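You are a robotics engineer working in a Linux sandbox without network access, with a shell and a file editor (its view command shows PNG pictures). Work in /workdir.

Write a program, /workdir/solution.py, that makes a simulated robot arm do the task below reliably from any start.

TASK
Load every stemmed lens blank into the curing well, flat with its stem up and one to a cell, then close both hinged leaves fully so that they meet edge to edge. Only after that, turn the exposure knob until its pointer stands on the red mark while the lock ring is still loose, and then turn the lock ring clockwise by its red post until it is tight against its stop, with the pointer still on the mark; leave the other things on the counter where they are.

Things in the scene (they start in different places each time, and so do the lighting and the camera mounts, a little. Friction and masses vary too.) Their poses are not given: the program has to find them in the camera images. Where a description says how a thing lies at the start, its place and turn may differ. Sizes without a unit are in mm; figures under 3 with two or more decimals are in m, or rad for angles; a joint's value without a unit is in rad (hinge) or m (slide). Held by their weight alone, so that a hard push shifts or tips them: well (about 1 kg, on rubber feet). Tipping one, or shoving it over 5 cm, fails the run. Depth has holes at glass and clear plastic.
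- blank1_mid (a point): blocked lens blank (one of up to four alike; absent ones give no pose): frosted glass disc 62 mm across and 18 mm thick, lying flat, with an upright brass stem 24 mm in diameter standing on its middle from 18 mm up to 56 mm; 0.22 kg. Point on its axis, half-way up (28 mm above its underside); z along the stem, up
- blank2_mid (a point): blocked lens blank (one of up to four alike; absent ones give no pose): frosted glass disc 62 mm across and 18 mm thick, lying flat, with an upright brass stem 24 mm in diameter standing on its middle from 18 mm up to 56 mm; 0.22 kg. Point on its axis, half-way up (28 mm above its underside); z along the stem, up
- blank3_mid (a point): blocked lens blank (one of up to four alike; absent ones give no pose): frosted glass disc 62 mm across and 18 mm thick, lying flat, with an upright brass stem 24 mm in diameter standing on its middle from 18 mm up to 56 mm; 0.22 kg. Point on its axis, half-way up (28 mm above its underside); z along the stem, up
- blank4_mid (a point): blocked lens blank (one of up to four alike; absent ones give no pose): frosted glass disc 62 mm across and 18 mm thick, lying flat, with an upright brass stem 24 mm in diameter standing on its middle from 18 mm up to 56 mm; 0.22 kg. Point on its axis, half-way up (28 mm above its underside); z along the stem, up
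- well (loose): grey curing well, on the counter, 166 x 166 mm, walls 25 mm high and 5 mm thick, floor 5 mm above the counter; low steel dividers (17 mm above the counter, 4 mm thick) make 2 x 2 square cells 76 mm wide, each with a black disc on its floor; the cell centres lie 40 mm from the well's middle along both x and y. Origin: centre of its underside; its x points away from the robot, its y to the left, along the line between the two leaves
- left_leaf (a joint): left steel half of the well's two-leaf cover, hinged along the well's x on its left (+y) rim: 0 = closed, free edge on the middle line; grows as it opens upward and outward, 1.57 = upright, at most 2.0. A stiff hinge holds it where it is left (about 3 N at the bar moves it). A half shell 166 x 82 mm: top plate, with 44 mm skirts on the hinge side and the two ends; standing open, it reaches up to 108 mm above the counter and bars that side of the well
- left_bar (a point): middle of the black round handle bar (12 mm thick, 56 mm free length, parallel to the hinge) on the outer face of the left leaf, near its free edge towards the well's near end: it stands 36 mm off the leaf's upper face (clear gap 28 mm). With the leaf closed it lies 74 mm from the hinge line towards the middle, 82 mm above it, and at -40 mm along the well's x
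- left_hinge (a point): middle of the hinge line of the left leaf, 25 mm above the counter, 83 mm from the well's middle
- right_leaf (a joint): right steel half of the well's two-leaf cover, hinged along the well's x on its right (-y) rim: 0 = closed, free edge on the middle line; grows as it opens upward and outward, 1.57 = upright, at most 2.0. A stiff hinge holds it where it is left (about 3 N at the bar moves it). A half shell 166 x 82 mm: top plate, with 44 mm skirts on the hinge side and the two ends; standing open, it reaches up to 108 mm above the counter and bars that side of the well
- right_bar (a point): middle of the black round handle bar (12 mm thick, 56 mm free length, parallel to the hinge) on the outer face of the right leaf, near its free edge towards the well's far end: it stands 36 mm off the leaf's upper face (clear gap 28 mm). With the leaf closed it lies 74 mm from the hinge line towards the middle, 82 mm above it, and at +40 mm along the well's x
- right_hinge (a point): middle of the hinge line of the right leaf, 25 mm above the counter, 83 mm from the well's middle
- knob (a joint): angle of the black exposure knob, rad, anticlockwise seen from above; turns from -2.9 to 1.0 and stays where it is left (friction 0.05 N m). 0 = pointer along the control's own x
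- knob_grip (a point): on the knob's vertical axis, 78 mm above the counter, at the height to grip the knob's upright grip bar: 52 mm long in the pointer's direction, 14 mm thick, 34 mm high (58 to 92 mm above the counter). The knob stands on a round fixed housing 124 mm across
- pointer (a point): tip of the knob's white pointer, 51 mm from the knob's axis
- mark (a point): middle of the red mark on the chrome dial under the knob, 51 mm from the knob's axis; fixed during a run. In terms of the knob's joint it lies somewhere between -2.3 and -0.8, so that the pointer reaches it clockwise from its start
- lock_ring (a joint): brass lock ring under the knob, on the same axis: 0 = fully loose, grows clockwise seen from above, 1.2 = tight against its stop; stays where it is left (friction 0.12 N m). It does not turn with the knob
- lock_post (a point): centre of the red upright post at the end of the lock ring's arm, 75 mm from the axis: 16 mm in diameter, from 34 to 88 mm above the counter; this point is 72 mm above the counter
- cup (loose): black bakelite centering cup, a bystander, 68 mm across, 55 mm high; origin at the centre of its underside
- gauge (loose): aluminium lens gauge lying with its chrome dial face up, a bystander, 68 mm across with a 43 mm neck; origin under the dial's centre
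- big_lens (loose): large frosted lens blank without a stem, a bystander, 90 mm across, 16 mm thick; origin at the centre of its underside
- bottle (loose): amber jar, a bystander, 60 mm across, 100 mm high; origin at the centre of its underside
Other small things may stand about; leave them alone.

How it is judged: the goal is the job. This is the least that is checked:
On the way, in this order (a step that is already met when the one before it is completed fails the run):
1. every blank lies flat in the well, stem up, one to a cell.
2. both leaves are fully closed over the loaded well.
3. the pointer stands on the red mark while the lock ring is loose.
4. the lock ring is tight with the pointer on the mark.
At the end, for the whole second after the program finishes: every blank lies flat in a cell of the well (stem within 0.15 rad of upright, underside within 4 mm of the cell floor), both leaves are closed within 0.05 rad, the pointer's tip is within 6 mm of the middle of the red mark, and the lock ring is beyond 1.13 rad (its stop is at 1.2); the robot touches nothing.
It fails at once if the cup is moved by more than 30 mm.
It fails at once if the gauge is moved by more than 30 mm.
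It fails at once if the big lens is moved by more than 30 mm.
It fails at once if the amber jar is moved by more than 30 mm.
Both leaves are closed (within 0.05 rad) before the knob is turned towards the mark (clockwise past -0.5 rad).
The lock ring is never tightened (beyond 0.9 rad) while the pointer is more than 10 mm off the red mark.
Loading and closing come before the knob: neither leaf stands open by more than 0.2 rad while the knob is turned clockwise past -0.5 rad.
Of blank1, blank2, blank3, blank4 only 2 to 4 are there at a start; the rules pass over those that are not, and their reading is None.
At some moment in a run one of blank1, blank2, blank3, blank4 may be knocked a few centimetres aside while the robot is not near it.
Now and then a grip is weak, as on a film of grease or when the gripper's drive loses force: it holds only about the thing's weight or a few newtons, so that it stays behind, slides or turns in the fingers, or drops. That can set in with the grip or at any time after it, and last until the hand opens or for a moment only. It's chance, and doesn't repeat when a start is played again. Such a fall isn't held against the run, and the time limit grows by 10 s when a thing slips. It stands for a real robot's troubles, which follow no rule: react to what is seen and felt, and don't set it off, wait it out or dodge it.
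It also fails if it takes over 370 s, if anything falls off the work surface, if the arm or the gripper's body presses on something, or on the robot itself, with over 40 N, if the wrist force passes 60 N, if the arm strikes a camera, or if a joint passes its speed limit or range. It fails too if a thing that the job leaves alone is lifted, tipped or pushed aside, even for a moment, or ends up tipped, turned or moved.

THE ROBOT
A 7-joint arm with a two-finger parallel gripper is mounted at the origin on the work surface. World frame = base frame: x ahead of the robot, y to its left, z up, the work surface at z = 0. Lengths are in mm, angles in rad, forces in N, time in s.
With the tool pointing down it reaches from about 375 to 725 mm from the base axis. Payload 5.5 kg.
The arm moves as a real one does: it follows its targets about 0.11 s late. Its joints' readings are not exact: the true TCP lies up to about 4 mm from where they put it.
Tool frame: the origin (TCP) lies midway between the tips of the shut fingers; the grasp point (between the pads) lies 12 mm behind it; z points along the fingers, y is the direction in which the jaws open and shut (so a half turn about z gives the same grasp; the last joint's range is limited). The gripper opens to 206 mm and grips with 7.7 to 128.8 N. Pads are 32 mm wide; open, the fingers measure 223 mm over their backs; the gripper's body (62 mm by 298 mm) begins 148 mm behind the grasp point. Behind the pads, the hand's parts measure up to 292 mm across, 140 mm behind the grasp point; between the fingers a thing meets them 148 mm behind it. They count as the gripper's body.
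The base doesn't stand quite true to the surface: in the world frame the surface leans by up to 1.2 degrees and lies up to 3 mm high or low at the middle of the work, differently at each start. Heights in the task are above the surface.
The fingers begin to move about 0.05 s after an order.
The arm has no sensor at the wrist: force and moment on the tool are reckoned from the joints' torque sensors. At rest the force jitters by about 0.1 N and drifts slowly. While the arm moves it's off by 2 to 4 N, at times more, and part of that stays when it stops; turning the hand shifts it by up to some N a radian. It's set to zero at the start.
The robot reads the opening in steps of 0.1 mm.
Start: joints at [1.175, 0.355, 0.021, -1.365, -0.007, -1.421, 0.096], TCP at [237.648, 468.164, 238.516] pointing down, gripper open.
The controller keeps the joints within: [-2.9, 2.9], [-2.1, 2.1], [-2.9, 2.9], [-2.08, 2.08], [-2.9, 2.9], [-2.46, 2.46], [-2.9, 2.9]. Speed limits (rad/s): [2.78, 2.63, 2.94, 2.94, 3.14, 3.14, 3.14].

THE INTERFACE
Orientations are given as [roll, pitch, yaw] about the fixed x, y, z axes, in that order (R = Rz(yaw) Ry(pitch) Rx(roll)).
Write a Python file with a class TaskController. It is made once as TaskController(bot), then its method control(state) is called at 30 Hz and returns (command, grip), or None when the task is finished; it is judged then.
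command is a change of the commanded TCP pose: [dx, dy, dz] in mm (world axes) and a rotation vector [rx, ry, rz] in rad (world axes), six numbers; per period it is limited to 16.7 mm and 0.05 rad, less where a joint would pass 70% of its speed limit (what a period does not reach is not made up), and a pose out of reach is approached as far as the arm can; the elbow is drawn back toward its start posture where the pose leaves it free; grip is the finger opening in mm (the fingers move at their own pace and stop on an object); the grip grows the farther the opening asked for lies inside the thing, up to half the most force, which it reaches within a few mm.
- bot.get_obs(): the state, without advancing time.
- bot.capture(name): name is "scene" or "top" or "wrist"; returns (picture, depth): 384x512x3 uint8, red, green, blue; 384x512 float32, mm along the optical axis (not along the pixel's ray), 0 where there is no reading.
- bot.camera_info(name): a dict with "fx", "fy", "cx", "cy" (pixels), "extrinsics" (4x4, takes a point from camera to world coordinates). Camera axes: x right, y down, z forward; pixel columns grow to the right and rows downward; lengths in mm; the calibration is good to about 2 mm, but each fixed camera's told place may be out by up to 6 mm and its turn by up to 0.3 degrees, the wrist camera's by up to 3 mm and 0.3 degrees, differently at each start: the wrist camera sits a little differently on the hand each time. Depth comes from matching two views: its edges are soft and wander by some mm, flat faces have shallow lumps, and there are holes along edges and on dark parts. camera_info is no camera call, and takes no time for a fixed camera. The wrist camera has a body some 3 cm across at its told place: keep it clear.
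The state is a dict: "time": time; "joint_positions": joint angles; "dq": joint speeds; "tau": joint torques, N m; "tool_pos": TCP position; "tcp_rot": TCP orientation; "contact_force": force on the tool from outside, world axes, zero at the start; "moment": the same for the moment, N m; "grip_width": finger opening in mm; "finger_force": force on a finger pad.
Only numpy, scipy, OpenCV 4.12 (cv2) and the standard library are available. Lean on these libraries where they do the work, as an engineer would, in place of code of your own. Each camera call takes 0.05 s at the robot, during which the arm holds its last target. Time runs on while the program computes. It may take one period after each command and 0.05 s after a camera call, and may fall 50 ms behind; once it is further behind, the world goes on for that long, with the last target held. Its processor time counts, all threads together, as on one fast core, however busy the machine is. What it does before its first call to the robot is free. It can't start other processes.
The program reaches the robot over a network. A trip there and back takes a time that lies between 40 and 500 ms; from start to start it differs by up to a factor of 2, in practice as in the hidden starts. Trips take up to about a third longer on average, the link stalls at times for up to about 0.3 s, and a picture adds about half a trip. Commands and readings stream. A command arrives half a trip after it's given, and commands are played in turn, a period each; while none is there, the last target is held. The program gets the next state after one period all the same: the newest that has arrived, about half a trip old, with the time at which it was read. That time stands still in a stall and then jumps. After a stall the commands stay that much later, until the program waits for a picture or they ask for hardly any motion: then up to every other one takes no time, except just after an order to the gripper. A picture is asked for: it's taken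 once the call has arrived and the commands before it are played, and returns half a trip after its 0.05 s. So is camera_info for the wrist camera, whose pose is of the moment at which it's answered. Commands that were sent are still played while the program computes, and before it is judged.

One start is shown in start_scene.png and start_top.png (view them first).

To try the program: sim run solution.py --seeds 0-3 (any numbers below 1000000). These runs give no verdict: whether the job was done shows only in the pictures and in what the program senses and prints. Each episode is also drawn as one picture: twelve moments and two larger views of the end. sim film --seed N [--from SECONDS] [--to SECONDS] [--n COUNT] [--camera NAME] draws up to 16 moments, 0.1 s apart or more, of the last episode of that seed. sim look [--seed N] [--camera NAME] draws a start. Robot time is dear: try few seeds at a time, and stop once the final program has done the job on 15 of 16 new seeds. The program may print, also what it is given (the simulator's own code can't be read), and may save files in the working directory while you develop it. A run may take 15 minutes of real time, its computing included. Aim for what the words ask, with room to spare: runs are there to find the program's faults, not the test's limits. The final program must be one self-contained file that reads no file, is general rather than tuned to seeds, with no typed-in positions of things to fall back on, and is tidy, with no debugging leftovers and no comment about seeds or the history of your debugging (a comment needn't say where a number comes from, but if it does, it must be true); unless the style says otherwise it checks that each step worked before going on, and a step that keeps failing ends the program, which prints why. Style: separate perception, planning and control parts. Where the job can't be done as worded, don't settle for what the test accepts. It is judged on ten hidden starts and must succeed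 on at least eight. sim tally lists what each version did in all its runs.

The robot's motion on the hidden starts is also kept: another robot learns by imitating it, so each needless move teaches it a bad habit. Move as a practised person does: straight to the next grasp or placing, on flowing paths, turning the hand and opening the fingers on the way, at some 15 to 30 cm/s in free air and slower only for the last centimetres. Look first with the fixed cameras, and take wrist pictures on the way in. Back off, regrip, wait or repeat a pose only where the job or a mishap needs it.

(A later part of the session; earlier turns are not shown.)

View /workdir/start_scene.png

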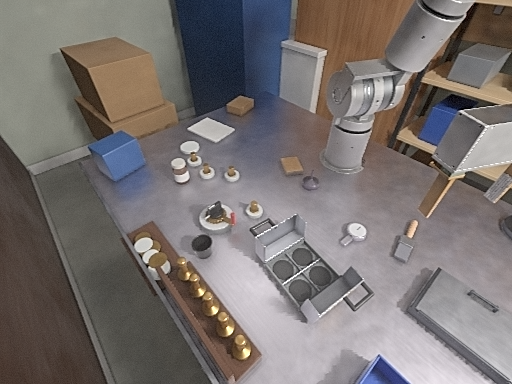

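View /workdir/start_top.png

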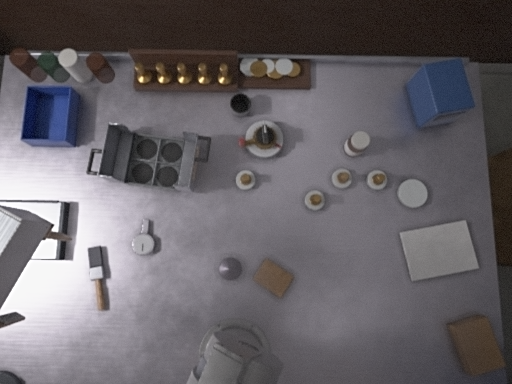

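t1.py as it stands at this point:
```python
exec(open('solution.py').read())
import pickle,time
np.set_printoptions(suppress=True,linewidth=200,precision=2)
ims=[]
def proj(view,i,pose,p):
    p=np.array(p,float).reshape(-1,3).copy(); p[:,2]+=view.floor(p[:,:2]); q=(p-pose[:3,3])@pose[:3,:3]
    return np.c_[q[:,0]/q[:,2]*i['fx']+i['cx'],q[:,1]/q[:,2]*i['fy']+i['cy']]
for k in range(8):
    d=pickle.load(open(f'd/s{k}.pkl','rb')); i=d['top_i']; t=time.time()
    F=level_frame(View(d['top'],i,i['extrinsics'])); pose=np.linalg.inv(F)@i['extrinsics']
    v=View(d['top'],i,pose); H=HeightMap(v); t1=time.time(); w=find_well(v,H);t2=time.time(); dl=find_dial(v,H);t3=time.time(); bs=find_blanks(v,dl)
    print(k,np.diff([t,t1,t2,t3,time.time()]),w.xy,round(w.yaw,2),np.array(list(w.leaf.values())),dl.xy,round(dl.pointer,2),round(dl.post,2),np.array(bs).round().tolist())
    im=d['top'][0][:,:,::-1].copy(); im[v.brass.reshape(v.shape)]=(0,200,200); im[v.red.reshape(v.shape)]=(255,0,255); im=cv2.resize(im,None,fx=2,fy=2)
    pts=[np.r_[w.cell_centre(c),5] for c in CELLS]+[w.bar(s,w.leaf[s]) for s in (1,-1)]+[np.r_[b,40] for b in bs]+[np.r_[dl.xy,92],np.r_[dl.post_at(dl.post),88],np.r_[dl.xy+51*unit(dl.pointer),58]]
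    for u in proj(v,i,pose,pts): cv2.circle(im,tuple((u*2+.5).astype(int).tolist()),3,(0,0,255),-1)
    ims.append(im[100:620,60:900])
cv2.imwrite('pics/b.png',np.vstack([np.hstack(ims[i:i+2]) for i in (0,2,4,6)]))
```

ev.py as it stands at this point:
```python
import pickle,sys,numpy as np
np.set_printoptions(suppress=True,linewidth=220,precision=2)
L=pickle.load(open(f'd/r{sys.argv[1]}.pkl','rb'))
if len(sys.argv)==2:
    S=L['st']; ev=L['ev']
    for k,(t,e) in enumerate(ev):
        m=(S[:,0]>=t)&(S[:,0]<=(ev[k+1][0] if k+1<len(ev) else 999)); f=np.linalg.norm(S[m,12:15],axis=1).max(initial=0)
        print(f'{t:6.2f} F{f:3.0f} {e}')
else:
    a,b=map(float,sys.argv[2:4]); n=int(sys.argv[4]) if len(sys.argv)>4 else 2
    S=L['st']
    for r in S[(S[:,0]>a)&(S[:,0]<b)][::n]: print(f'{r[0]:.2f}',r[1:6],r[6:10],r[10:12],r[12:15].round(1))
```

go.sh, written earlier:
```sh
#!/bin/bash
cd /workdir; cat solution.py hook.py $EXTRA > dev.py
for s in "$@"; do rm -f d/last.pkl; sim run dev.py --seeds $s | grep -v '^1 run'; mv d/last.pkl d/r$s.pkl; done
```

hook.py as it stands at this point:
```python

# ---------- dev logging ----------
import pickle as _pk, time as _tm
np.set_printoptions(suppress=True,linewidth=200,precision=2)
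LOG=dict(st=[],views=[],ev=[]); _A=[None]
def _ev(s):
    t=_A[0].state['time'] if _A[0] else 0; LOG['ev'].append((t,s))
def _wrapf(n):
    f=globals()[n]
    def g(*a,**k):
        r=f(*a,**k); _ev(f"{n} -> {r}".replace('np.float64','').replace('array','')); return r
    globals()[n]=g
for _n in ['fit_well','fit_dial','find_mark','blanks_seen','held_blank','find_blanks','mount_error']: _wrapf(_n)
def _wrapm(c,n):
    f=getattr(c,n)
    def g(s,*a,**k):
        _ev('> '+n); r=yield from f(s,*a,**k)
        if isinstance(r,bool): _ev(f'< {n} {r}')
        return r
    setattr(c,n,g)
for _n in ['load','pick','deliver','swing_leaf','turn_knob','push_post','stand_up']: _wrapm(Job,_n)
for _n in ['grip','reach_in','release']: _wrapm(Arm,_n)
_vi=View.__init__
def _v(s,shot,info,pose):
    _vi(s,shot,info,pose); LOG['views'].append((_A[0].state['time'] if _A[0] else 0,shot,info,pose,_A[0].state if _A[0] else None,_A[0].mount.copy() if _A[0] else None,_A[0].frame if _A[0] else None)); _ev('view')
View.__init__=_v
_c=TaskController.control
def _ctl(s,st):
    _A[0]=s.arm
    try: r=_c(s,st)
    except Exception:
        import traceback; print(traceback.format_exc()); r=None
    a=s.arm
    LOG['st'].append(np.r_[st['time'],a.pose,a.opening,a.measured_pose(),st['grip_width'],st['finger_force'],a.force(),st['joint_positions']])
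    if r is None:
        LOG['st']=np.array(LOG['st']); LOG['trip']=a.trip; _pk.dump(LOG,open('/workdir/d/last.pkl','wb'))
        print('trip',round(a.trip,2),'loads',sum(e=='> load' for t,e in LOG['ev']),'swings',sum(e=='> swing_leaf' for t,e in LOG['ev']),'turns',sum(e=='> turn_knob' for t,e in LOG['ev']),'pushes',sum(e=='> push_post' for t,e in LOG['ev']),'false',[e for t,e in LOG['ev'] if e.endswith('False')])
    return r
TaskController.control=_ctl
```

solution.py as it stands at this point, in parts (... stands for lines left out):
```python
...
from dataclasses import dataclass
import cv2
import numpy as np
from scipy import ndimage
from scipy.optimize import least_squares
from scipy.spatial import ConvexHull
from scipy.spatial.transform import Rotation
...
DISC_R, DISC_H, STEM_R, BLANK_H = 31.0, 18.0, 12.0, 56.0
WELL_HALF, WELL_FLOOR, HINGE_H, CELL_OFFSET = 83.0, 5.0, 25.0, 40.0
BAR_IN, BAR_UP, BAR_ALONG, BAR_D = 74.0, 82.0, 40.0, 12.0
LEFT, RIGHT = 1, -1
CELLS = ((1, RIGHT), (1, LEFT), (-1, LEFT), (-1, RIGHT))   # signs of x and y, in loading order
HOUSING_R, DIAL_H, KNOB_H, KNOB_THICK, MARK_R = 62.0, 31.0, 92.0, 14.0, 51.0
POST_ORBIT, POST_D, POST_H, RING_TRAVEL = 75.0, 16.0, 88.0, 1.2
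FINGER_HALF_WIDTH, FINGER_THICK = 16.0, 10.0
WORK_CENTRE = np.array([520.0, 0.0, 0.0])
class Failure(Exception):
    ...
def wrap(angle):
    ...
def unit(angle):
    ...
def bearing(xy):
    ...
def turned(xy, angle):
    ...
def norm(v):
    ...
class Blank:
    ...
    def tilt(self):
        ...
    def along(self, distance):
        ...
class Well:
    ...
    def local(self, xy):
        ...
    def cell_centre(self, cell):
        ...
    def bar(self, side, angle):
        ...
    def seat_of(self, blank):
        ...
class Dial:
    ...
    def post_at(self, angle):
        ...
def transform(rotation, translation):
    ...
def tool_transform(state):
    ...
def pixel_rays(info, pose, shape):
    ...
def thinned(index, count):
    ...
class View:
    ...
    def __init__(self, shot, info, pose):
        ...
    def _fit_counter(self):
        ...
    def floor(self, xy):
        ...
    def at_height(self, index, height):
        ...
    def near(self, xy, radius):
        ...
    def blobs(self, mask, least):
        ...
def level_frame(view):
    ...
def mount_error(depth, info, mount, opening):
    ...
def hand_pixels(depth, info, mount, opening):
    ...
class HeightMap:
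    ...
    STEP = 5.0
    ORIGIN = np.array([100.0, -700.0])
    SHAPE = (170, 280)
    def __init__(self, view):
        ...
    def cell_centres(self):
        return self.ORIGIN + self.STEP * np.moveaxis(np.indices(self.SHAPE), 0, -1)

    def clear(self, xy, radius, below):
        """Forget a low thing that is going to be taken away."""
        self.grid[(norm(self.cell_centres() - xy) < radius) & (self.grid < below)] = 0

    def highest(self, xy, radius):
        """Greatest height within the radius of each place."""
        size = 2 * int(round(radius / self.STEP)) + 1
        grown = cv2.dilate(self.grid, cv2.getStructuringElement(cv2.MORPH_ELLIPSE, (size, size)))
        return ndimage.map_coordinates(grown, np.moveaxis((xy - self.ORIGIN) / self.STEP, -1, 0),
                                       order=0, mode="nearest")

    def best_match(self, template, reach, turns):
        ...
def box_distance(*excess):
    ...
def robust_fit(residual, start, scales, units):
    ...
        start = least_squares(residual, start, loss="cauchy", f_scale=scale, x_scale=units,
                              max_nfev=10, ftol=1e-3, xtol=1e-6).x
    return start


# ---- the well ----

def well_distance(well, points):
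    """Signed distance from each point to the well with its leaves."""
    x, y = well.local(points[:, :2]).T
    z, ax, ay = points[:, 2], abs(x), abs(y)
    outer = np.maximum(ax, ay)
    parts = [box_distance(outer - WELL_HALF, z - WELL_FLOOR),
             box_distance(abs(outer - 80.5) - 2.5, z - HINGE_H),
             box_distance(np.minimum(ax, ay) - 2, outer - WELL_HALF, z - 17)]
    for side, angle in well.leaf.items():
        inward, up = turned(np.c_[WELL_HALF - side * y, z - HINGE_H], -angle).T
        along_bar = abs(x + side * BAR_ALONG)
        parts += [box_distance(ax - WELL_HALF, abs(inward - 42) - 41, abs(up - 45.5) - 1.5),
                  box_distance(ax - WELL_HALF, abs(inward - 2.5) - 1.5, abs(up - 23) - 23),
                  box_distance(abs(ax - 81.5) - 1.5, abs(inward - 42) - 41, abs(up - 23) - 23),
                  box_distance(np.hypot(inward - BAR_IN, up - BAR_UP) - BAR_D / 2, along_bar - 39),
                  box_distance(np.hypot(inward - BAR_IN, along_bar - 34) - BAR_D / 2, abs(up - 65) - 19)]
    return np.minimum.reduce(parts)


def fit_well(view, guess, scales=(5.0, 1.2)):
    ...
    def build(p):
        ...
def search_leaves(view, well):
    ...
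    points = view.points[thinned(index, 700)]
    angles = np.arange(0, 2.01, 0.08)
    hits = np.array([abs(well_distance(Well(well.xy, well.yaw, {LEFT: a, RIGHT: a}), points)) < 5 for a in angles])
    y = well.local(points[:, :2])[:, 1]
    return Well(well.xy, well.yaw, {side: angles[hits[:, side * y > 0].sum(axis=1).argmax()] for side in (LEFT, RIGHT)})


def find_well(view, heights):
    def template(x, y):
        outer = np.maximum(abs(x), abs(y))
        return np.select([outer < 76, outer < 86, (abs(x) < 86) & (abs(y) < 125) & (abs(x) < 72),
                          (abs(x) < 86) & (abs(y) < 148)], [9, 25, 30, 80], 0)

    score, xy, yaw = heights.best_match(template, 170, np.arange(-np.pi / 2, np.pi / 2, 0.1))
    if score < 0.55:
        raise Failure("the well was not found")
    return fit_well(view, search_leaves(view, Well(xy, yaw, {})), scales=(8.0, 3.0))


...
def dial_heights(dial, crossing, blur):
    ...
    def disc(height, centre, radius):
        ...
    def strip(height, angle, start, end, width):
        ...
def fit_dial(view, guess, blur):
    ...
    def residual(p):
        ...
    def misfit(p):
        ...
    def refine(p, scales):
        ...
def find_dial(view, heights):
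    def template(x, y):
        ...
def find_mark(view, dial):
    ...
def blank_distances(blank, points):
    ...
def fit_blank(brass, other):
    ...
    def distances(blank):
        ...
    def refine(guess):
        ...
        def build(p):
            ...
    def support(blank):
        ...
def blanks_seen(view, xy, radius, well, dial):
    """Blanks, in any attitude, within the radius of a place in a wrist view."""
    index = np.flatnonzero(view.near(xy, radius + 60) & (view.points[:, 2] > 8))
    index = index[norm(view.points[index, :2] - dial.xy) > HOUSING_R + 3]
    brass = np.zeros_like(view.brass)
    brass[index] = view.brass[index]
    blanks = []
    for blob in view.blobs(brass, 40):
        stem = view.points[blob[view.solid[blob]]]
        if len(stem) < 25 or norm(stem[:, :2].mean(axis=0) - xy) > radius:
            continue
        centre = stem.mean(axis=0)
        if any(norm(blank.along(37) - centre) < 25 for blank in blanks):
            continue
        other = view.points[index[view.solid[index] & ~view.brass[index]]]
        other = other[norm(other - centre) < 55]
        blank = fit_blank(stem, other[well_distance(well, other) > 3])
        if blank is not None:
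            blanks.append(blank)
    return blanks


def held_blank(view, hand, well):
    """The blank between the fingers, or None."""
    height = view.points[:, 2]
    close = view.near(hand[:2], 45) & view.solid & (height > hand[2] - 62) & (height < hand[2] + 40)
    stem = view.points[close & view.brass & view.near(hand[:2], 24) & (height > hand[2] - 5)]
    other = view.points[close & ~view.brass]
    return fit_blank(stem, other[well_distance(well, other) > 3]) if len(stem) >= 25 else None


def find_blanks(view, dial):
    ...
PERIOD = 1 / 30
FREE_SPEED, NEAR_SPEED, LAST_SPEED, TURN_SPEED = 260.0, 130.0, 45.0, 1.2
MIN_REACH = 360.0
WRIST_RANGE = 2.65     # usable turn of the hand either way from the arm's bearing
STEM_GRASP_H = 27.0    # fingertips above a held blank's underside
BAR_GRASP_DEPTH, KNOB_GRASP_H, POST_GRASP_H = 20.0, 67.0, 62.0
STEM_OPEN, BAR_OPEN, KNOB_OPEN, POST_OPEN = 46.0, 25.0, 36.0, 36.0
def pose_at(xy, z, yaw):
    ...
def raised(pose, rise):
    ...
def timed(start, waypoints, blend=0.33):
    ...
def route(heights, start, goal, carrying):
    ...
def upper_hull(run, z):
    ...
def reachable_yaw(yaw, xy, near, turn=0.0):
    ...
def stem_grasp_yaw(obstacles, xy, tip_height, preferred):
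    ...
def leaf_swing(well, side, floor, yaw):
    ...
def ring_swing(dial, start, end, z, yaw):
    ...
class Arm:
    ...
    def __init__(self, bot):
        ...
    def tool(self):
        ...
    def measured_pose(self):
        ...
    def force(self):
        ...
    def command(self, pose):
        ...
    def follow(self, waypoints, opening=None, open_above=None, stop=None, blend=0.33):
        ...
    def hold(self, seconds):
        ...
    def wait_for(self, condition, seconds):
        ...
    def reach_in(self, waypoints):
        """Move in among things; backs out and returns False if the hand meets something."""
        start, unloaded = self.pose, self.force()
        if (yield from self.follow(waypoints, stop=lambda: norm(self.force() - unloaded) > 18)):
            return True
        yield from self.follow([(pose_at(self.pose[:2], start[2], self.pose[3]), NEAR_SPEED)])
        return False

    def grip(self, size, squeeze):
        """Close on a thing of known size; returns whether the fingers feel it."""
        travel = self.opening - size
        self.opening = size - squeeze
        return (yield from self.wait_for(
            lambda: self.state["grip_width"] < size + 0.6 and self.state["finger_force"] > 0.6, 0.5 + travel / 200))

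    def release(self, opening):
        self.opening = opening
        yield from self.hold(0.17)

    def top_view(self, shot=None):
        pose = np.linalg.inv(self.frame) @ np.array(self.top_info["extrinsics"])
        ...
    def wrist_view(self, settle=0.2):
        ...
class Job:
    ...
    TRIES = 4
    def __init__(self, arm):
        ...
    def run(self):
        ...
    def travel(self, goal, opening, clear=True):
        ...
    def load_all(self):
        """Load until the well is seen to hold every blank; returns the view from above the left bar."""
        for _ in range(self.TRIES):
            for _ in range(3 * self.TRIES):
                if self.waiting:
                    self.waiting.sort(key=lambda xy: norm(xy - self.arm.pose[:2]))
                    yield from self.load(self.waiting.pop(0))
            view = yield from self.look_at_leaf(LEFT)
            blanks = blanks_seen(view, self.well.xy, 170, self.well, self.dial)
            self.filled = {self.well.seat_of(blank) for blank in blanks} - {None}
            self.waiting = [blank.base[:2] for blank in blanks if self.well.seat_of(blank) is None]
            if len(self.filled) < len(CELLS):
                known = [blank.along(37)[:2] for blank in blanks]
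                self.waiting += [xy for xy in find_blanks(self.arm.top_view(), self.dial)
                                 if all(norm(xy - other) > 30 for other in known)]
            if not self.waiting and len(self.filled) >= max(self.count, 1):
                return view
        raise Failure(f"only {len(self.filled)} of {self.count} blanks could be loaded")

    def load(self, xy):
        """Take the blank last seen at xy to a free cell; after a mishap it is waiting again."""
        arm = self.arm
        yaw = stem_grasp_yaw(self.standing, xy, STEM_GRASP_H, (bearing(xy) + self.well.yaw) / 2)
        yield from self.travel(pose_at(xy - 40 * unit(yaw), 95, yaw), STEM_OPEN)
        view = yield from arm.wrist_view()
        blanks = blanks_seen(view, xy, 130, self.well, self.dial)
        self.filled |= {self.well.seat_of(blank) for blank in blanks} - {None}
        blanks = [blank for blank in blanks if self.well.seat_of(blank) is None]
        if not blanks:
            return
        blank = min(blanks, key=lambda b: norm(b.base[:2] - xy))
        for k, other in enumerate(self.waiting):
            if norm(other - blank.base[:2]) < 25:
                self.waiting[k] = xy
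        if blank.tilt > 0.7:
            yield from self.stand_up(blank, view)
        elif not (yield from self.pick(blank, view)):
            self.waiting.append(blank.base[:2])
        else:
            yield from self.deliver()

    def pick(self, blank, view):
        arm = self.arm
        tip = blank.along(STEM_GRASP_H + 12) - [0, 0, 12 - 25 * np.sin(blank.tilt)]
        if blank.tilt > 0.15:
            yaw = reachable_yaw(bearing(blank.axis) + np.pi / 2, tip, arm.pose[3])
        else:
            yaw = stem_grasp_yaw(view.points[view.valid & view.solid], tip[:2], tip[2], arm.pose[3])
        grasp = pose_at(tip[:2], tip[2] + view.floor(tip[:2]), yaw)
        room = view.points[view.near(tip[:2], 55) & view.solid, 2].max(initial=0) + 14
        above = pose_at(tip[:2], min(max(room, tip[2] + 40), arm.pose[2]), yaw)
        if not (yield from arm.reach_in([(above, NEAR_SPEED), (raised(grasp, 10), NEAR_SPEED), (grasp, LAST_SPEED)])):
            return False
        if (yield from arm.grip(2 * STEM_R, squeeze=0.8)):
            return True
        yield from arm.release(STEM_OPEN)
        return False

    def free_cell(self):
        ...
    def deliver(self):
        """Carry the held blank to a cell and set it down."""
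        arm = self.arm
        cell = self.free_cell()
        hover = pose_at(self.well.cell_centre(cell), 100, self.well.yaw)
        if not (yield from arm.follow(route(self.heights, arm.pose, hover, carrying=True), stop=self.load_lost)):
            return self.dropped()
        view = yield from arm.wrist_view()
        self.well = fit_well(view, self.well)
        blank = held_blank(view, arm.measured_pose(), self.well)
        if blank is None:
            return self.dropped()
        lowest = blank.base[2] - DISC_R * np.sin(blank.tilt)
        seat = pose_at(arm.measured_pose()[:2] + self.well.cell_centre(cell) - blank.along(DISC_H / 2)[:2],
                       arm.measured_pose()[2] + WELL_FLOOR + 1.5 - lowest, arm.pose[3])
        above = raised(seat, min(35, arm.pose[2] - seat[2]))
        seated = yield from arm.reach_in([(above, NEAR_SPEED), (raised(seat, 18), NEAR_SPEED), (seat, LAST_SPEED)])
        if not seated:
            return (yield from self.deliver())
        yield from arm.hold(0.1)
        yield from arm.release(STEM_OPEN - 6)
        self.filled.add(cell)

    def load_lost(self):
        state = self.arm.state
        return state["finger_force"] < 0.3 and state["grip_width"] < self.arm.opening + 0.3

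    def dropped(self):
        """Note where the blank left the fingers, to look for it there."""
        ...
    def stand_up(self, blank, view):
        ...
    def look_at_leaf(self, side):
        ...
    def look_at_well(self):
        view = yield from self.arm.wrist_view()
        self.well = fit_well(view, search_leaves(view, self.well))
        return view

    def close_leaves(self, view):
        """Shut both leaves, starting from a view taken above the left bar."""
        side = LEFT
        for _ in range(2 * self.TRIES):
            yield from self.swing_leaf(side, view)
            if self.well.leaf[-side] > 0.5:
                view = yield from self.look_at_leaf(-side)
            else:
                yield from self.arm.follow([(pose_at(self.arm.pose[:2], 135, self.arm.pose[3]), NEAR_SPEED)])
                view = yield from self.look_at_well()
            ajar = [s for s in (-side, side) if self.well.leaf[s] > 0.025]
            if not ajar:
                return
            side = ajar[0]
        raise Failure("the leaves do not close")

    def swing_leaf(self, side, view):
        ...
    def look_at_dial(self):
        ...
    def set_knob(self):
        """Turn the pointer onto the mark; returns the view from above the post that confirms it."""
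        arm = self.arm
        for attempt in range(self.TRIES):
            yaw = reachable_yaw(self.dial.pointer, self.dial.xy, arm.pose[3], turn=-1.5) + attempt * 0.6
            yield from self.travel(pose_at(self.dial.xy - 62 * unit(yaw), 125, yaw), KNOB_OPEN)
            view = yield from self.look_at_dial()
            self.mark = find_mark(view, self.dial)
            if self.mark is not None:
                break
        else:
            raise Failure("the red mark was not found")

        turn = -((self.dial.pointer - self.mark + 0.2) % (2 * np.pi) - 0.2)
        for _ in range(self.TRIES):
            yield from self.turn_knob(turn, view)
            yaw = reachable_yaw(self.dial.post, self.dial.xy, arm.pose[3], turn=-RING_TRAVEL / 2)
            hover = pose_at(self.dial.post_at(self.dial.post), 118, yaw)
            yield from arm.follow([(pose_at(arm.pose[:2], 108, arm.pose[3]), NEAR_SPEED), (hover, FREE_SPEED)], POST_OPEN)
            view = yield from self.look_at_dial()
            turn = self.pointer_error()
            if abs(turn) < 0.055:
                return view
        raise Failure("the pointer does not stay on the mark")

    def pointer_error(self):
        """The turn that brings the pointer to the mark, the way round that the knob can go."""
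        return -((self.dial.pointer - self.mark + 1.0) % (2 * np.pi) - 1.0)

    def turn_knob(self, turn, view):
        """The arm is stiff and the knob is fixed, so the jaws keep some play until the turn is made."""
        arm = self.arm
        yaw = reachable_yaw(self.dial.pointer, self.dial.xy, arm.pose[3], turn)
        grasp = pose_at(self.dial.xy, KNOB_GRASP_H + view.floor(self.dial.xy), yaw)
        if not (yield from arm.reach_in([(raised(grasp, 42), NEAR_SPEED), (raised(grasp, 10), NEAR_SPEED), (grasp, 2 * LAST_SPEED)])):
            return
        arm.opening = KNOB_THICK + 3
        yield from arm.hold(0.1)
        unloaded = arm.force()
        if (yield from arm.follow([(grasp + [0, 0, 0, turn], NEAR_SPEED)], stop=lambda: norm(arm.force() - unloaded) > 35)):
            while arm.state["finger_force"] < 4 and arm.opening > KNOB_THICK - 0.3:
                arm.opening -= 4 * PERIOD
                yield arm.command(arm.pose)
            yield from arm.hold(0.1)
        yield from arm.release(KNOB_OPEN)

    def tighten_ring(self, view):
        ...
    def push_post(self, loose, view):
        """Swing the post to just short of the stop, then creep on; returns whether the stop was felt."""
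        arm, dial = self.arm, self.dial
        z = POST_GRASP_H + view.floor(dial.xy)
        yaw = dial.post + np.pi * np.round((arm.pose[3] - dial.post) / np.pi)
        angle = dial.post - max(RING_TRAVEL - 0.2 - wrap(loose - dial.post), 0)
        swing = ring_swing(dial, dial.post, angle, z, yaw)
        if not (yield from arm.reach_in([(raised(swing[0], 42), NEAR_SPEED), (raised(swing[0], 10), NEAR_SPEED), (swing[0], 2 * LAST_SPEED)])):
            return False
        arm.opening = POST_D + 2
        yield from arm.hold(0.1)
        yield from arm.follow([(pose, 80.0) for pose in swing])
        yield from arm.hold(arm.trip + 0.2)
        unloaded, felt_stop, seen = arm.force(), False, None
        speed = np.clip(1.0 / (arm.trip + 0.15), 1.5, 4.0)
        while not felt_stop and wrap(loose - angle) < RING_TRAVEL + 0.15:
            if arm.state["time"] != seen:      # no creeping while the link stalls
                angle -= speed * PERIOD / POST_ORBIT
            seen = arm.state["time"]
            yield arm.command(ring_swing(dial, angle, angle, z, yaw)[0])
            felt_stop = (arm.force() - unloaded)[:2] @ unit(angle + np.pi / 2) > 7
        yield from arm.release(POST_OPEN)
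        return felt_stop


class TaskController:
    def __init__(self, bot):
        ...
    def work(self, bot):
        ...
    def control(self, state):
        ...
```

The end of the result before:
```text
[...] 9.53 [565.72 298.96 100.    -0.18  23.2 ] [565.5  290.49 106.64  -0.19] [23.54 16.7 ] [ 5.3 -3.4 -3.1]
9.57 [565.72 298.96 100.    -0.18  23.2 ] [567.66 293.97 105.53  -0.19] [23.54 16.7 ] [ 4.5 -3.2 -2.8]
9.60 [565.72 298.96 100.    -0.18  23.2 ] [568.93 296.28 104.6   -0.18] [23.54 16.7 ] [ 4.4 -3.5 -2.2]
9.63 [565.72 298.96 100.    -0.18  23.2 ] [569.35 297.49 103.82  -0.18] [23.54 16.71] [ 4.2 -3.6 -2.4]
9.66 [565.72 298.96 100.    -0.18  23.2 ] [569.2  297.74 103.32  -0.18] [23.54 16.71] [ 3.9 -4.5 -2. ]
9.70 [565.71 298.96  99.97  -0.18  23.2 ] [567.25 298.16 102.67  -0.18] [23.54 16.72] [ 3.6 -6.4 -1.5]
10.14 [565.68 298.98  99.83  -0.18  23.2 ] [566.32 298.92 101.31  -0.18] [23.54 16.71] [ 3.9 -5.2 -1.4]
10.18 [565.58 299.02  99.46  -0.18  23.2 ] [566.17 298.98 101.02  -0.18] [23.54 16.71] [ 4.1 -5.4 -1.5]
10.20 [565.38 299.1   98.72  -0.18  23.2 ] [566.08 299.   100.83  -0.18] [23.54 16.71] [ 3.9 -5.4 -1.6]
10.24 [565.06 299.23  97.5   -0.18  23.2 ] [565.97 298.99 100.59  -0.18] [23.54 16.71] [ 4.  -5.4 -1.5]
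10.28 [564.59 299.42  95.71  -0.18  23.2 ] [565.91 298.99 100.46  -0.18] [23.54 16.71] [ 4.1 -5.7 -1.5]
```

```bash
cd /workdir; cat > ed.py <<'E'
def sub(a,b,cnt=1):
    s=open('/workdir/solution.py').read(); assert s.count(a)>=1,a; open('/workdir/solution.py','w').write(s.replace(a,b))
def between(a,b,new):
    s=open('/workdir/solution.py').read(); i=s.index(a); j=s.index(b,i); open('/workdir/solution.py','w').write(s[:i]+new+s[j:])
E
python3 - <<'E'
from ed import *
between('def well_distance','def find_well','''def well_distance(well, points, eye):
    """Distance from each point to the well; of the leaves' thin sheets, to the face turned to the eye."""
    x, y = well.local(points[:, :2]).T
    z, ax, ay = points[:, 2], abs(x), abs(y)
    eye_x, eye_y = well.local(eye[:2])
    outer = np.maximum(ax, ay)
    parts = [box_distance(outer - WELL_HALF, z - WELL_FLOOR),
             box_distance(abs(outer - 80.5) - 2.5, z - HINGE_H),
             box_distance(np.minimum(ax, ay) - 2, outer - WELL_HALF, z - 17)]
    end_face = np.where(np.sign(x) * eye_x > WELL_HALF, 83, 80)
    for side, angle in well.leaf.items():
        inward, up = turned(np.c_[WELL_HALF - side * y, z - HINGE_H], -angle).T
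        eye_inward, eye_up = turned([WELL_HALF - side * eye_y, eye[2] - HINGE_H], -angle)
        across, high, along_bar = abs(inward - 42) - 41, abs(up - 23) - 23, abs(x + side * BAR_ALONG)
        parts += [box_distance(ax - WELL_HALF, across, abs(up - (47 if eye_up > 45 else 44))),
                  box_distance(ax - WELL_HALF, abs(inward - (4 if eye_inward > 2 else 1)), high),
                  box_distance(abs(ax - end_face), across, high),
                  box_distance(np.hypot(inward - BAR_IN, up - BAR_UP) - BAR_D / 2, along_bar - 39),
                  box_distance(np.hypot(inward - BAR_IN, along_bar - 34) - BAR_D / 2, abs(up - 65) - 19)]
    return np.minimum.reduce(parts)


def well_points(view, well, lowest, count):
    """Points in the space that the well and its swinging leaves can take up."""
    height = view.points[:, 2]
    index = np.flatnonzero(view.near(well.xy, 230) & view.solid & (height > lowest) & (height < 145))
    x, y = abs(well.local(view.points[index, :2])).T
    return view.points[thinned(index[(x < 100) & (y < np.where(height[index] > 45, 205, 150))], count)].astype(float)


def fit_well(view, guess, scales=(5.0, 1.2)):
    """Refine the well's pose and leaf angles on a view."""
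    points = well_points(view, guess, 9, 1400)
    if len(points) < 200:
        raise Failure("the well is not where it was expected")

    def build(p):
        return Well(p[:2], p[2], {LEFT: p[3], RIGHT: p[4]})

    start = np.r_[guess.xy, guess.yaw, guess.leaf[LEFT], guess.leaf[RIGHT]]
    return build(robust_fit(lambda p: well_distance(build(p), points, view.eye), start, scales, [1, 1, .01, .01, .01]))


def search_leaves(view, well):
    """The well with each leaf at the angle, over its whole range, that explains most points."""
    points = well_points(view, well, 40, 500)
    angles = np.arange(0, 2.01, 0.08)
    hits = np.array([abs(well_distance(Well(well.xy, well.yaw, {LEFT: a, RIGHT: a}), points, view.eye)) < 5 for a in angles])
    y = well.local(points[:, :2])[:, 1]
    return Well(well.xy, well.yaw, {side: angles[hits[:, side * y > 0].sum(axis=1).argmax()] for side in (LEFT, RIGHT)})


def well_support(view, well):
    """Share of the points on the worse-fitting half, the load left aside, that lie on the model."""
    points = well_points(view, well, 20, 800)
    x, y = well.local(points[:, :2]).T
    load = (np.maximum(abs(x), abs(y)) < 76) & (points[:, 2] < 65)
    on_model = abs(well_distance(well, points, view.eye)) < 3
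    halves = [~load & (side * y > 0) for side in (LEFT, RIGHT)]
    return min(on_model[half].sum() / max(half.sum(), 30) for half in halves)


def track_well(view, last):
    """The well in a wrist view, searched for more widely if it is not where it was last seen."""
    for shift in ((0, 0), (0, 25), (0, -25), (25, 0), (-25, 0)):
        well = fit_well(view, search_leaves(view, Well(last.xy + shift, last.yaw, {})))
        if well_support(view, well) > 0.5:
            return well
    raise Failure("the well is not recognised in the wrist picture")


''')
sub("well_distance(well, other) > 3","well_distance(well, other, view.eye) > 3")
sub("self.well = fit_well(view, search_leaves(view, self.well))","self.well = track_well(view, self.well)")
sub('''    def highest(self''','''    def add(self, xy, radius, height):
        """Note a thing that has come to stand there."""
        self.grid[(norm(self.cell_centres() - xy) < radius) & (self.grid < height)] = height

    def highest(self''')
sub('''            yield from self.swing_leaf(side, view)
''','''            yield from self.swing_leaf(side, view)
            self.heights.add(self.well.xy, WELL_HALF, HINGE_H + BAR_UP + BAR_D / 2)
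''')
between("    def grip(self","    def release",'''    def grip(self, size, squeeze, ease=0.0):
        """Close on a thing of known size; returns whether the fingers feel it.

        Meanwhile the hand eases up by `ease`, so that its settling does not press the thing down."""
        travel = self.opening - size
        self.opening = size - squeeze
        if ease:
            yield from self.follow([(raised(self.pose, ease), LAST_SPEED)], blend=0.15)
        return (yield from self.wait_for(
            lambda: self.state["grip_width"] < size + 0.6 and self.state["finger_force"] > 0.6, 0.5 + travel / 200))

''')
sub("arm.grip(2 * STEM_R, squeeze=0.8)","arm.grip(2 * STEM_R, squeeze=0.6, ease=2.5)")
sub("grasp = pose_at(tip[:2], tip[2] + view.floor(tip[:2]), yaw)","grasp = pose_at(tip[:2], tip[2] + view.floor(tip[:2]) - 1, yaw)")
between("        view = yield from arm.wrist_view()\n        self.well = fit_well(view, self.well)","    def load_lost",'''        for _ in range(self.TRIES):
            view = yield from arm.wrist_view()
            hand = arm.measured_pose()
            blank = held_blank(view, hand, self.well)
            if blank is None:
                return self.dropped()
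            view.valid &= np.minimum(*blank_distances(blank, view.points)) > 6
            self.well = track_well(view, self.well)
            lowest = blank.base[2] - DISC_R * np.sin(blank.tilt)
            seat = pose_at(hand[:2] + self.well.cell_centre(cell) - blank.along(DISC_H / 2)[:2],
                           hand[2] + WELL_FLOOR + 1.2 - lowest, arm.pose[3])
            above = raised(seat, min(40, arm.pose[2] - seat[2]))
            if (yield from arm.reach_in([(above, NEAR_SPEED), (raised(seat, 14), NEAR_SPEED), (seat, LAST_SPEED)])):
                yield from arm.hold(0.07)
                yield from arm.release(STEM_OPEN - 6)
                self.filled.add(cell)
                return
        raise Failure("a blank does not go into its cell")

''')
between("        arm.opening = KNOB_THICK + 3","        yield from arm.release(KNOB_OPEN)",'''        arm.opening = KNOB_THICK + 2.5
        unloaded = arm.force()
        if (yield from arm.follow([(grasp + [0, 0, 0, turn], NEAR_SPEED)], stop=lambda: norm(arm.force() - unloaded) > 35)):
            arm.opening = KNOB_THICK - 0.3     # the flat pads square the grip bar with the hand
            yield from arm.hold(0.4)
''')
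between("        arm.opening = POST_D + 2","        yield from arm.release(POST_OPEN)",'''        arm.opening = POST_D + 1.5
        yield from arm.follow([(pose, 80.0) for pose in swing], blend=0.25)
        speed = np.clip(2.2 / (arm.trip + 0.15), 3.0, 8.0)
        listen_from = arm.state["time"] + arm.trip + 0.3    # until then the pads feel the drag of the swing
        felt_stop, seen = False, None
        while not felt_stop and wrap(loose - angle) < RING_TRAVEL + 0.12:
            if arm.state["time"] != seen:      # no creeping while the link stalls
                angle -= speed * PERIOD / POST_ORBIT
            seen = arm.state["time"]
            yield arm.command(ring_swing(dial, angle, angle, z, yaw)[0])
            felt_stop = arm.state["finger_force"] > (3.0 if seen > listen_from else 8.0)
''')
sub("RING_TRAVEL - 0.2 - wrap","RING_TRAVEL - 0.22 - wrap")
E
sed -i "s/\['fit_well',/['track_well','well_support',/" hook.py
cat > t3.py <<'E'
exec(open('solution.py').read())
import pickle,time
np.set_printoptions(suppress=True,linewidth=200,precision=2)
L=pickle.load(open('d/r0.pkl','rb'))
w=Well(np.array([519.,266]),-.178,{})
for t,shot,i,pose,st,M,F in L['views'][2:]:
    if round(t) in (10,21,31,34) and i['fx']<300:
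        v=View(shot,i,pose); v.valid&=~hand_pixels(shot[1],i,M,st['grip_width']); t0=time.time()
        x=fit_well(v,search_leaves(v,w)); print(t,x,well_support(v,x),time.time()-t0)
    if round(t) in (40,):
        v=View(shot,i,pose); v.valid&=~hand_pixels(shot[1],i,M,st['grip_width'])
        x=fit_well(v,search_leaves(v,w)); print(t,x,well_support(v,x))
        x=fit_well(v,search_leaves(v,Well(np.array([520.,120]),0.05,{}))); print(t,x,well_support(v,x))
E
export OMP_NUM_THREADS=1; python3 t3.py; python3 t1.py; ./go.sh 5; python3 ev.py 5 | grep -v -e reach_in -e view
```

```text
10.0 Well(xy=array([511.63, 269.59]), yaw=np.float64(-0.17592424824787473), leaf={1: np.float64(1.613866024429245), -1: np.float64(1.8071073768856827)}) 0.7710843373493976 0.12724947929382324
20.525 Well(xy=array([512.81, 266.66]), yaw=np.float64(-0.17693041136890866), leaf={1: np.float64(1.6211231153581642), -1: np.float64(1.8014698233598339)}) 0.8875379939209727 0.0771780014038086
30.8667 Well(xy=array([514.81, 269.79]), yaw=np.float64(-0.17845436788618466), leaf={1: np.float64(1.6164347238015555), -1: np.float64(1.8049723770478943)}) 0.9044776119402985 0.1114044189453125
34.4583 Well(xy=array([512.95, 267.34]), yaw=np.float64(-0.17461524921862517), leaf={1: np.float64(1.6149014530261498), -1: np.float64(1.7868472570080856)}) 0.9773869346733668 0.12567853927612305
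39.8167 Well(xy=array([524.43, 216.93]), yaw=np.float64(-0.4136650473342948), leaf={1: np.float64(0.02819648394806513), -1: np.float64(0.023656250446478053)}) 0.21621621621621623
39.8167 Well(xy=array([523.72, 192.19]), yaw=np.float64(-0.015663464115003547), leaf={1: np.float64(0.028110604227965297), -1: np.float64(1.8018107315973668)}) 0.9603399433427762
0 [0.08 0.13 0.22 0.02] [519.71 266.58] -0.17 [1.66 1.8 ] [550.42 -73.45] 0.68 2.25 [[335.0, -278.0], [491.0, -261.0], [575.0, -230.0]]
1 [0.08 0.15 0.22 0.02] [484.3  283.73] 0.14 [1.65 1.84] [ 635.47 -126.43] 0.93 2.29 [[517.0, -165.0], [490.0, -277.0]]
2 [0.08 0.12 0.13 0.02] [609.05 187.99] -0.16 [1.61 1.79] [ 568.18 -318.27] 0.06 1.72 [[437.0, -306.0], [431.0, -113.0], [453.0, -20.0]]
3 [0.11 0.12 0.16 0.02] [613.  168.9] 0.02 [1.83 1.71] [ 611.34 -244.92] 0.32 2.18 [[361.0, -349.0], [505.0, -352.0]]
4 [0.09 0.12 0.14 0.02] [506.74 281.11] -0.16 [1.72 1.78] [ 633.08 -186.76] 0.03 2.06 [[356.0, -276.0], [564.0, -297.0], [409.0, -177.0], [556.0, -68.0]]
5 [0.09 0.12 0.18 0.02] [677.37 114.56] -0.09 [1.62 1.85] [ 610.39 -137.76] 0.16 2.2 [[489.0, -369.0], [563.0, -378.0], [377.0, -181.0], [498.0, -44.0]]
6 [0.07 0.12 0.15 0.01] [615.11  91.24] -0.05 [1.81 1.74] [ 598.63 -208.  ] -0.45 1.62 [[482.0, -435.0], [509.0, -88.0]]
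7 [0.09 0.12 0.15 0.02] [534.57 168.34] -0.1 [1.75 1.81] [ 610.87 -215.46] 0.21 2.03 [[467.0, -475.0], [546.0, -381.0], [428.0, -122.0]]
seed 5: ran (75.98 s, 1.97 s of it while the program computed)
  peaks (forces smoothed over 0.04 s; joint_speed as a share of its limit): {'wrist_N': 33.12, 'joint_speed': 0.38}
  printed:
    stopped: the leaves do not close
    trip 0.17 loads 4 swings 8 turns 0 pushes 0 false ['< reach_in False']
seed 5 drawn, picture: /workdir/pics/film_11_5.png
  0.00 F  0 fit_dial -> Dial(xy=([ 610.39, -137.76]), pointer=(0.15690100913456373), post=(2.196467242047916))
  0.00 F  0 find_blanks -> [([ 489.49, -369.18], dtype=float32), ([ 562.87, -378.09], dtype=float32), ([ 376.76, -181.05], dtype=float32), ([498.13, -44.43], dtype=float32)]
  0.00 F  4 > load
  3.86 F  0 mount_error -> [2.27 0.64 0.  ]
  3.86 F  0 blanks_seen -> [Blank(base=([500.66, -45.02,  -0.02]), axis=([ 0., -0.,  1.]))]
  3.86 F  0 > pick
  5.28 F  5 > grip
  5.75 F  5 < grip True
  5.75 F  5 < pick True
  5.75 F  7 > deliver
  8.27 F  0 held_blank -> Blank(base=([710.25,  71.24,  77.21]), axis=([0., 0., 1.]))
  8.27 F  0 well_support -> 0.9829059829059829
  8.27 F  0 track_well -> Well(xy=([674.47, 116.53]), yaw=(-0.07812432860569775), leaf={1: (1.6103714756263232), -1: (1.8453887197701042)})
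  9.68 F  4 > release
  9.84 F  7 > load
 12.78 F  0 blanks_seen -> [Blank(base=([ 375.75, -181.84,    0.  ]), axis=([ 0., -0.,  1.]))]
 12.78 F  0 > pick
 14.08 F  4 > grip
 14.55 F  4 < grip True
 14.55 F  4 < pick True
 14.55 F  6 > deliver
 17.76 F  0 held_blank -> Blank(base=([715.59, 153.06,  79.49]), axis=([ 0.01, -0.  ,  1.  ]))
 17.76 F  0 well_support -> 0.9623430962343096
 17.76 F  0 track_well -> Well(xy=([673.93, 113.13]), yaw=(-0.08125209059780825), leaf={1: (1.6027437123854196), -1: (1.8324855141757395)})
 19.17 F  2 > release
 19.33 F  7 > load
 22.68 F  0 blanks_seen -> [Blank(base=([ 490.37, -371.04,    0.08]), axis=([0.01, 0.  , 1.  ])), Blank(base=([ 565.12, -378.85,   -0.06]), axis=([ 0.01, -0.  ,  1.  ]))]
 22.68 F  0 > pick
 24.05 F  4 > grip
 24.48 F  3 < grip True
 24.48 F  3 < pick True
 24.48 F 17 > deliver
 28.07 F  0 held_blank -> Blank(base=([635.99, 156.61,  76.35]), axis=([-0.  , -0.02,  1.  ]))
 28.07 F  0 well_support -> 0.8557919621749409
 28.07 F  0 track_well -> Well(xy=([675.16, 111.47]), yaw=(-0.08288624016314175), leaf={1: (1.6260224250202826), -1: (1.8632514443473613)})
 29.32 F  3 > release
 29.49 F  8 > load
 32.83 F  0 blanks_seen -> [Blank(base=([ 490.59, -370.5 ,    0.01]), axis=([ 0.01, -0.  ,  1.  ]))]
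 32.83 F  0 > pick
 34.20 F  5 > grip
 34.67 F  5 < grip True
 34.67 F  5 < pick True
 34.67 F 12 > deliver
 38.05 F  0 held_blank -> Blank(base=([630.49,  73.69,  79.28]), axis=([ 0., -0.,  1.]))
 38.05 F  0 well_support -> 0.9525316455696202
 38.05 F  0 track_well -> Well(xy=([676.15, 110.76]), yaw=(-0.0862244393715067), leaf={1: (1.60516707660602), -1: (1.8302259925488311)})
 39.36 F  6 > release
 41.57 F  0 well_support -> 0.968
 41.57 F  0 track_well -> Well(xy=([674.36, 112.42]), yaw=(-0.07954247970959241), leaf={1: (1.5916631215002286), -1: (1.8140737304707553)})
 41.57 F  0 blanks_seen -> [Blank(base=([710.08,  70.07,   5.62]), axis=([ 0., -0.,  1.])), Blank(base=([631.05,  73.45,   5.39]), axis=([0.01, 0.  , 1.  ])), Blank(base=([716.77, 146.27,   5.19]), axis=([0., 0., 1.])), Blank(base=([637.65, 153.78,   5.27]), axis=([-0.01, -0.01,  1.  ]))]
 41.57 F  0 > swing_leaf
 45.73 F  0 well_support -> 0.8531073446327684
 45.73 F  0 track_well -> Well(xy=([665.38, 108.84]), yaw=(-0.06533327402041529), leaf={1: (1.8024673093108472), -1: (1.820435564296147)})
 45.73 F  0 > swing_leaf
 46.93 F 15 > grip
 47.33 F 27 < grip True
 49.33 F  7 > release
 51.48 F  0 well_support -> 0.9827586206896551
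 51.48 F  0 track_well -> Well(xy=([673.92, 125.96]), yaw=(-0.05069699978670634), leaf={1: (1.788546269733425), -1: (0.24327683144485407)})
 51.48 F  0 > swing_leaf
 52.61 F  6 > grip
 53.02 F  9 < grip True
 54.84 F 14 > release
 56.43 F  0 well_support -> 0.9435897435897436
 56.43 F  0 track_well -> Well(xy=([674.75, 124.11]), yaw=(-0.021966506038995807), leaf={1: (0.03279446905454404), -1: (0.23701257223266267)})
 56.43 F  0 > swing_leaf
 57.53 F  8 > grip
 57.93 F  8 < grip True
 58.70 F  9 > release
 60.17 F  0 well_support -> 0.9534246575342465
 60.17 F  0 track_well -> Well(xy=([674.4, 129.1]), yaw=(-0.0607477134842052), leaf={1: (0.03520184538211359), -1: (0.04635300417714096)})
 60.17 F  0 > swing_leaf
 61.37 F 18 > grip
 61.77 F 13 < grip True
 62.27 F 12 > release
 63.74 F  0 well_support -> 0.96875
 63.74 F  0 track_well -> Well(xy=([676.34, 129.09]), yaw=(-0.07055761279482377), leaf={1: (0.03323756576394327), -1: (0.05190143850280349)})
 63.74 F  0 > swing_leaf
 64.92 F 22 > grip
 65.32 F 19 < grip True
 65.85 F 19 > release
 67.33 F  0 well_support -> 0.9651474530831099
 67.33 F  0 track_well -> Well(xy=([674.86, 126.12]), yaw=(-0.07484015930087666), leaf={1: (0.032510132105979604), -1: (0.029158862002193173)})
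 67.33 F  0 > swing_leaf
 68.53 F 18 > grip
 68.93 F 13 < grip True
 69.43 F 12 > release
 70.92 F  0 well_support -> 0.9437340153452686
 70.92 F  0 track_well -> Well(xy=([677.59, 122.99]), yaw=(-0.03522957839525351), leaf={1: (0.02857564657139439), -1: (0.037097452617773835)})
 70.92 F  0 > swing_leaf
 72.08 F 22 > grip
 72.48 F 34 < grip True
 72.98 F 35 > release
 74.46 F  0 well_support -> 0.9772727272727273
 74.46 F  0 track_well -> Well(xy=([675.26, 121.22]), yaw=(-0.1014662983970723), leaf={1: (0.03397779594965359), -1: (0.03414686997953881)})
```

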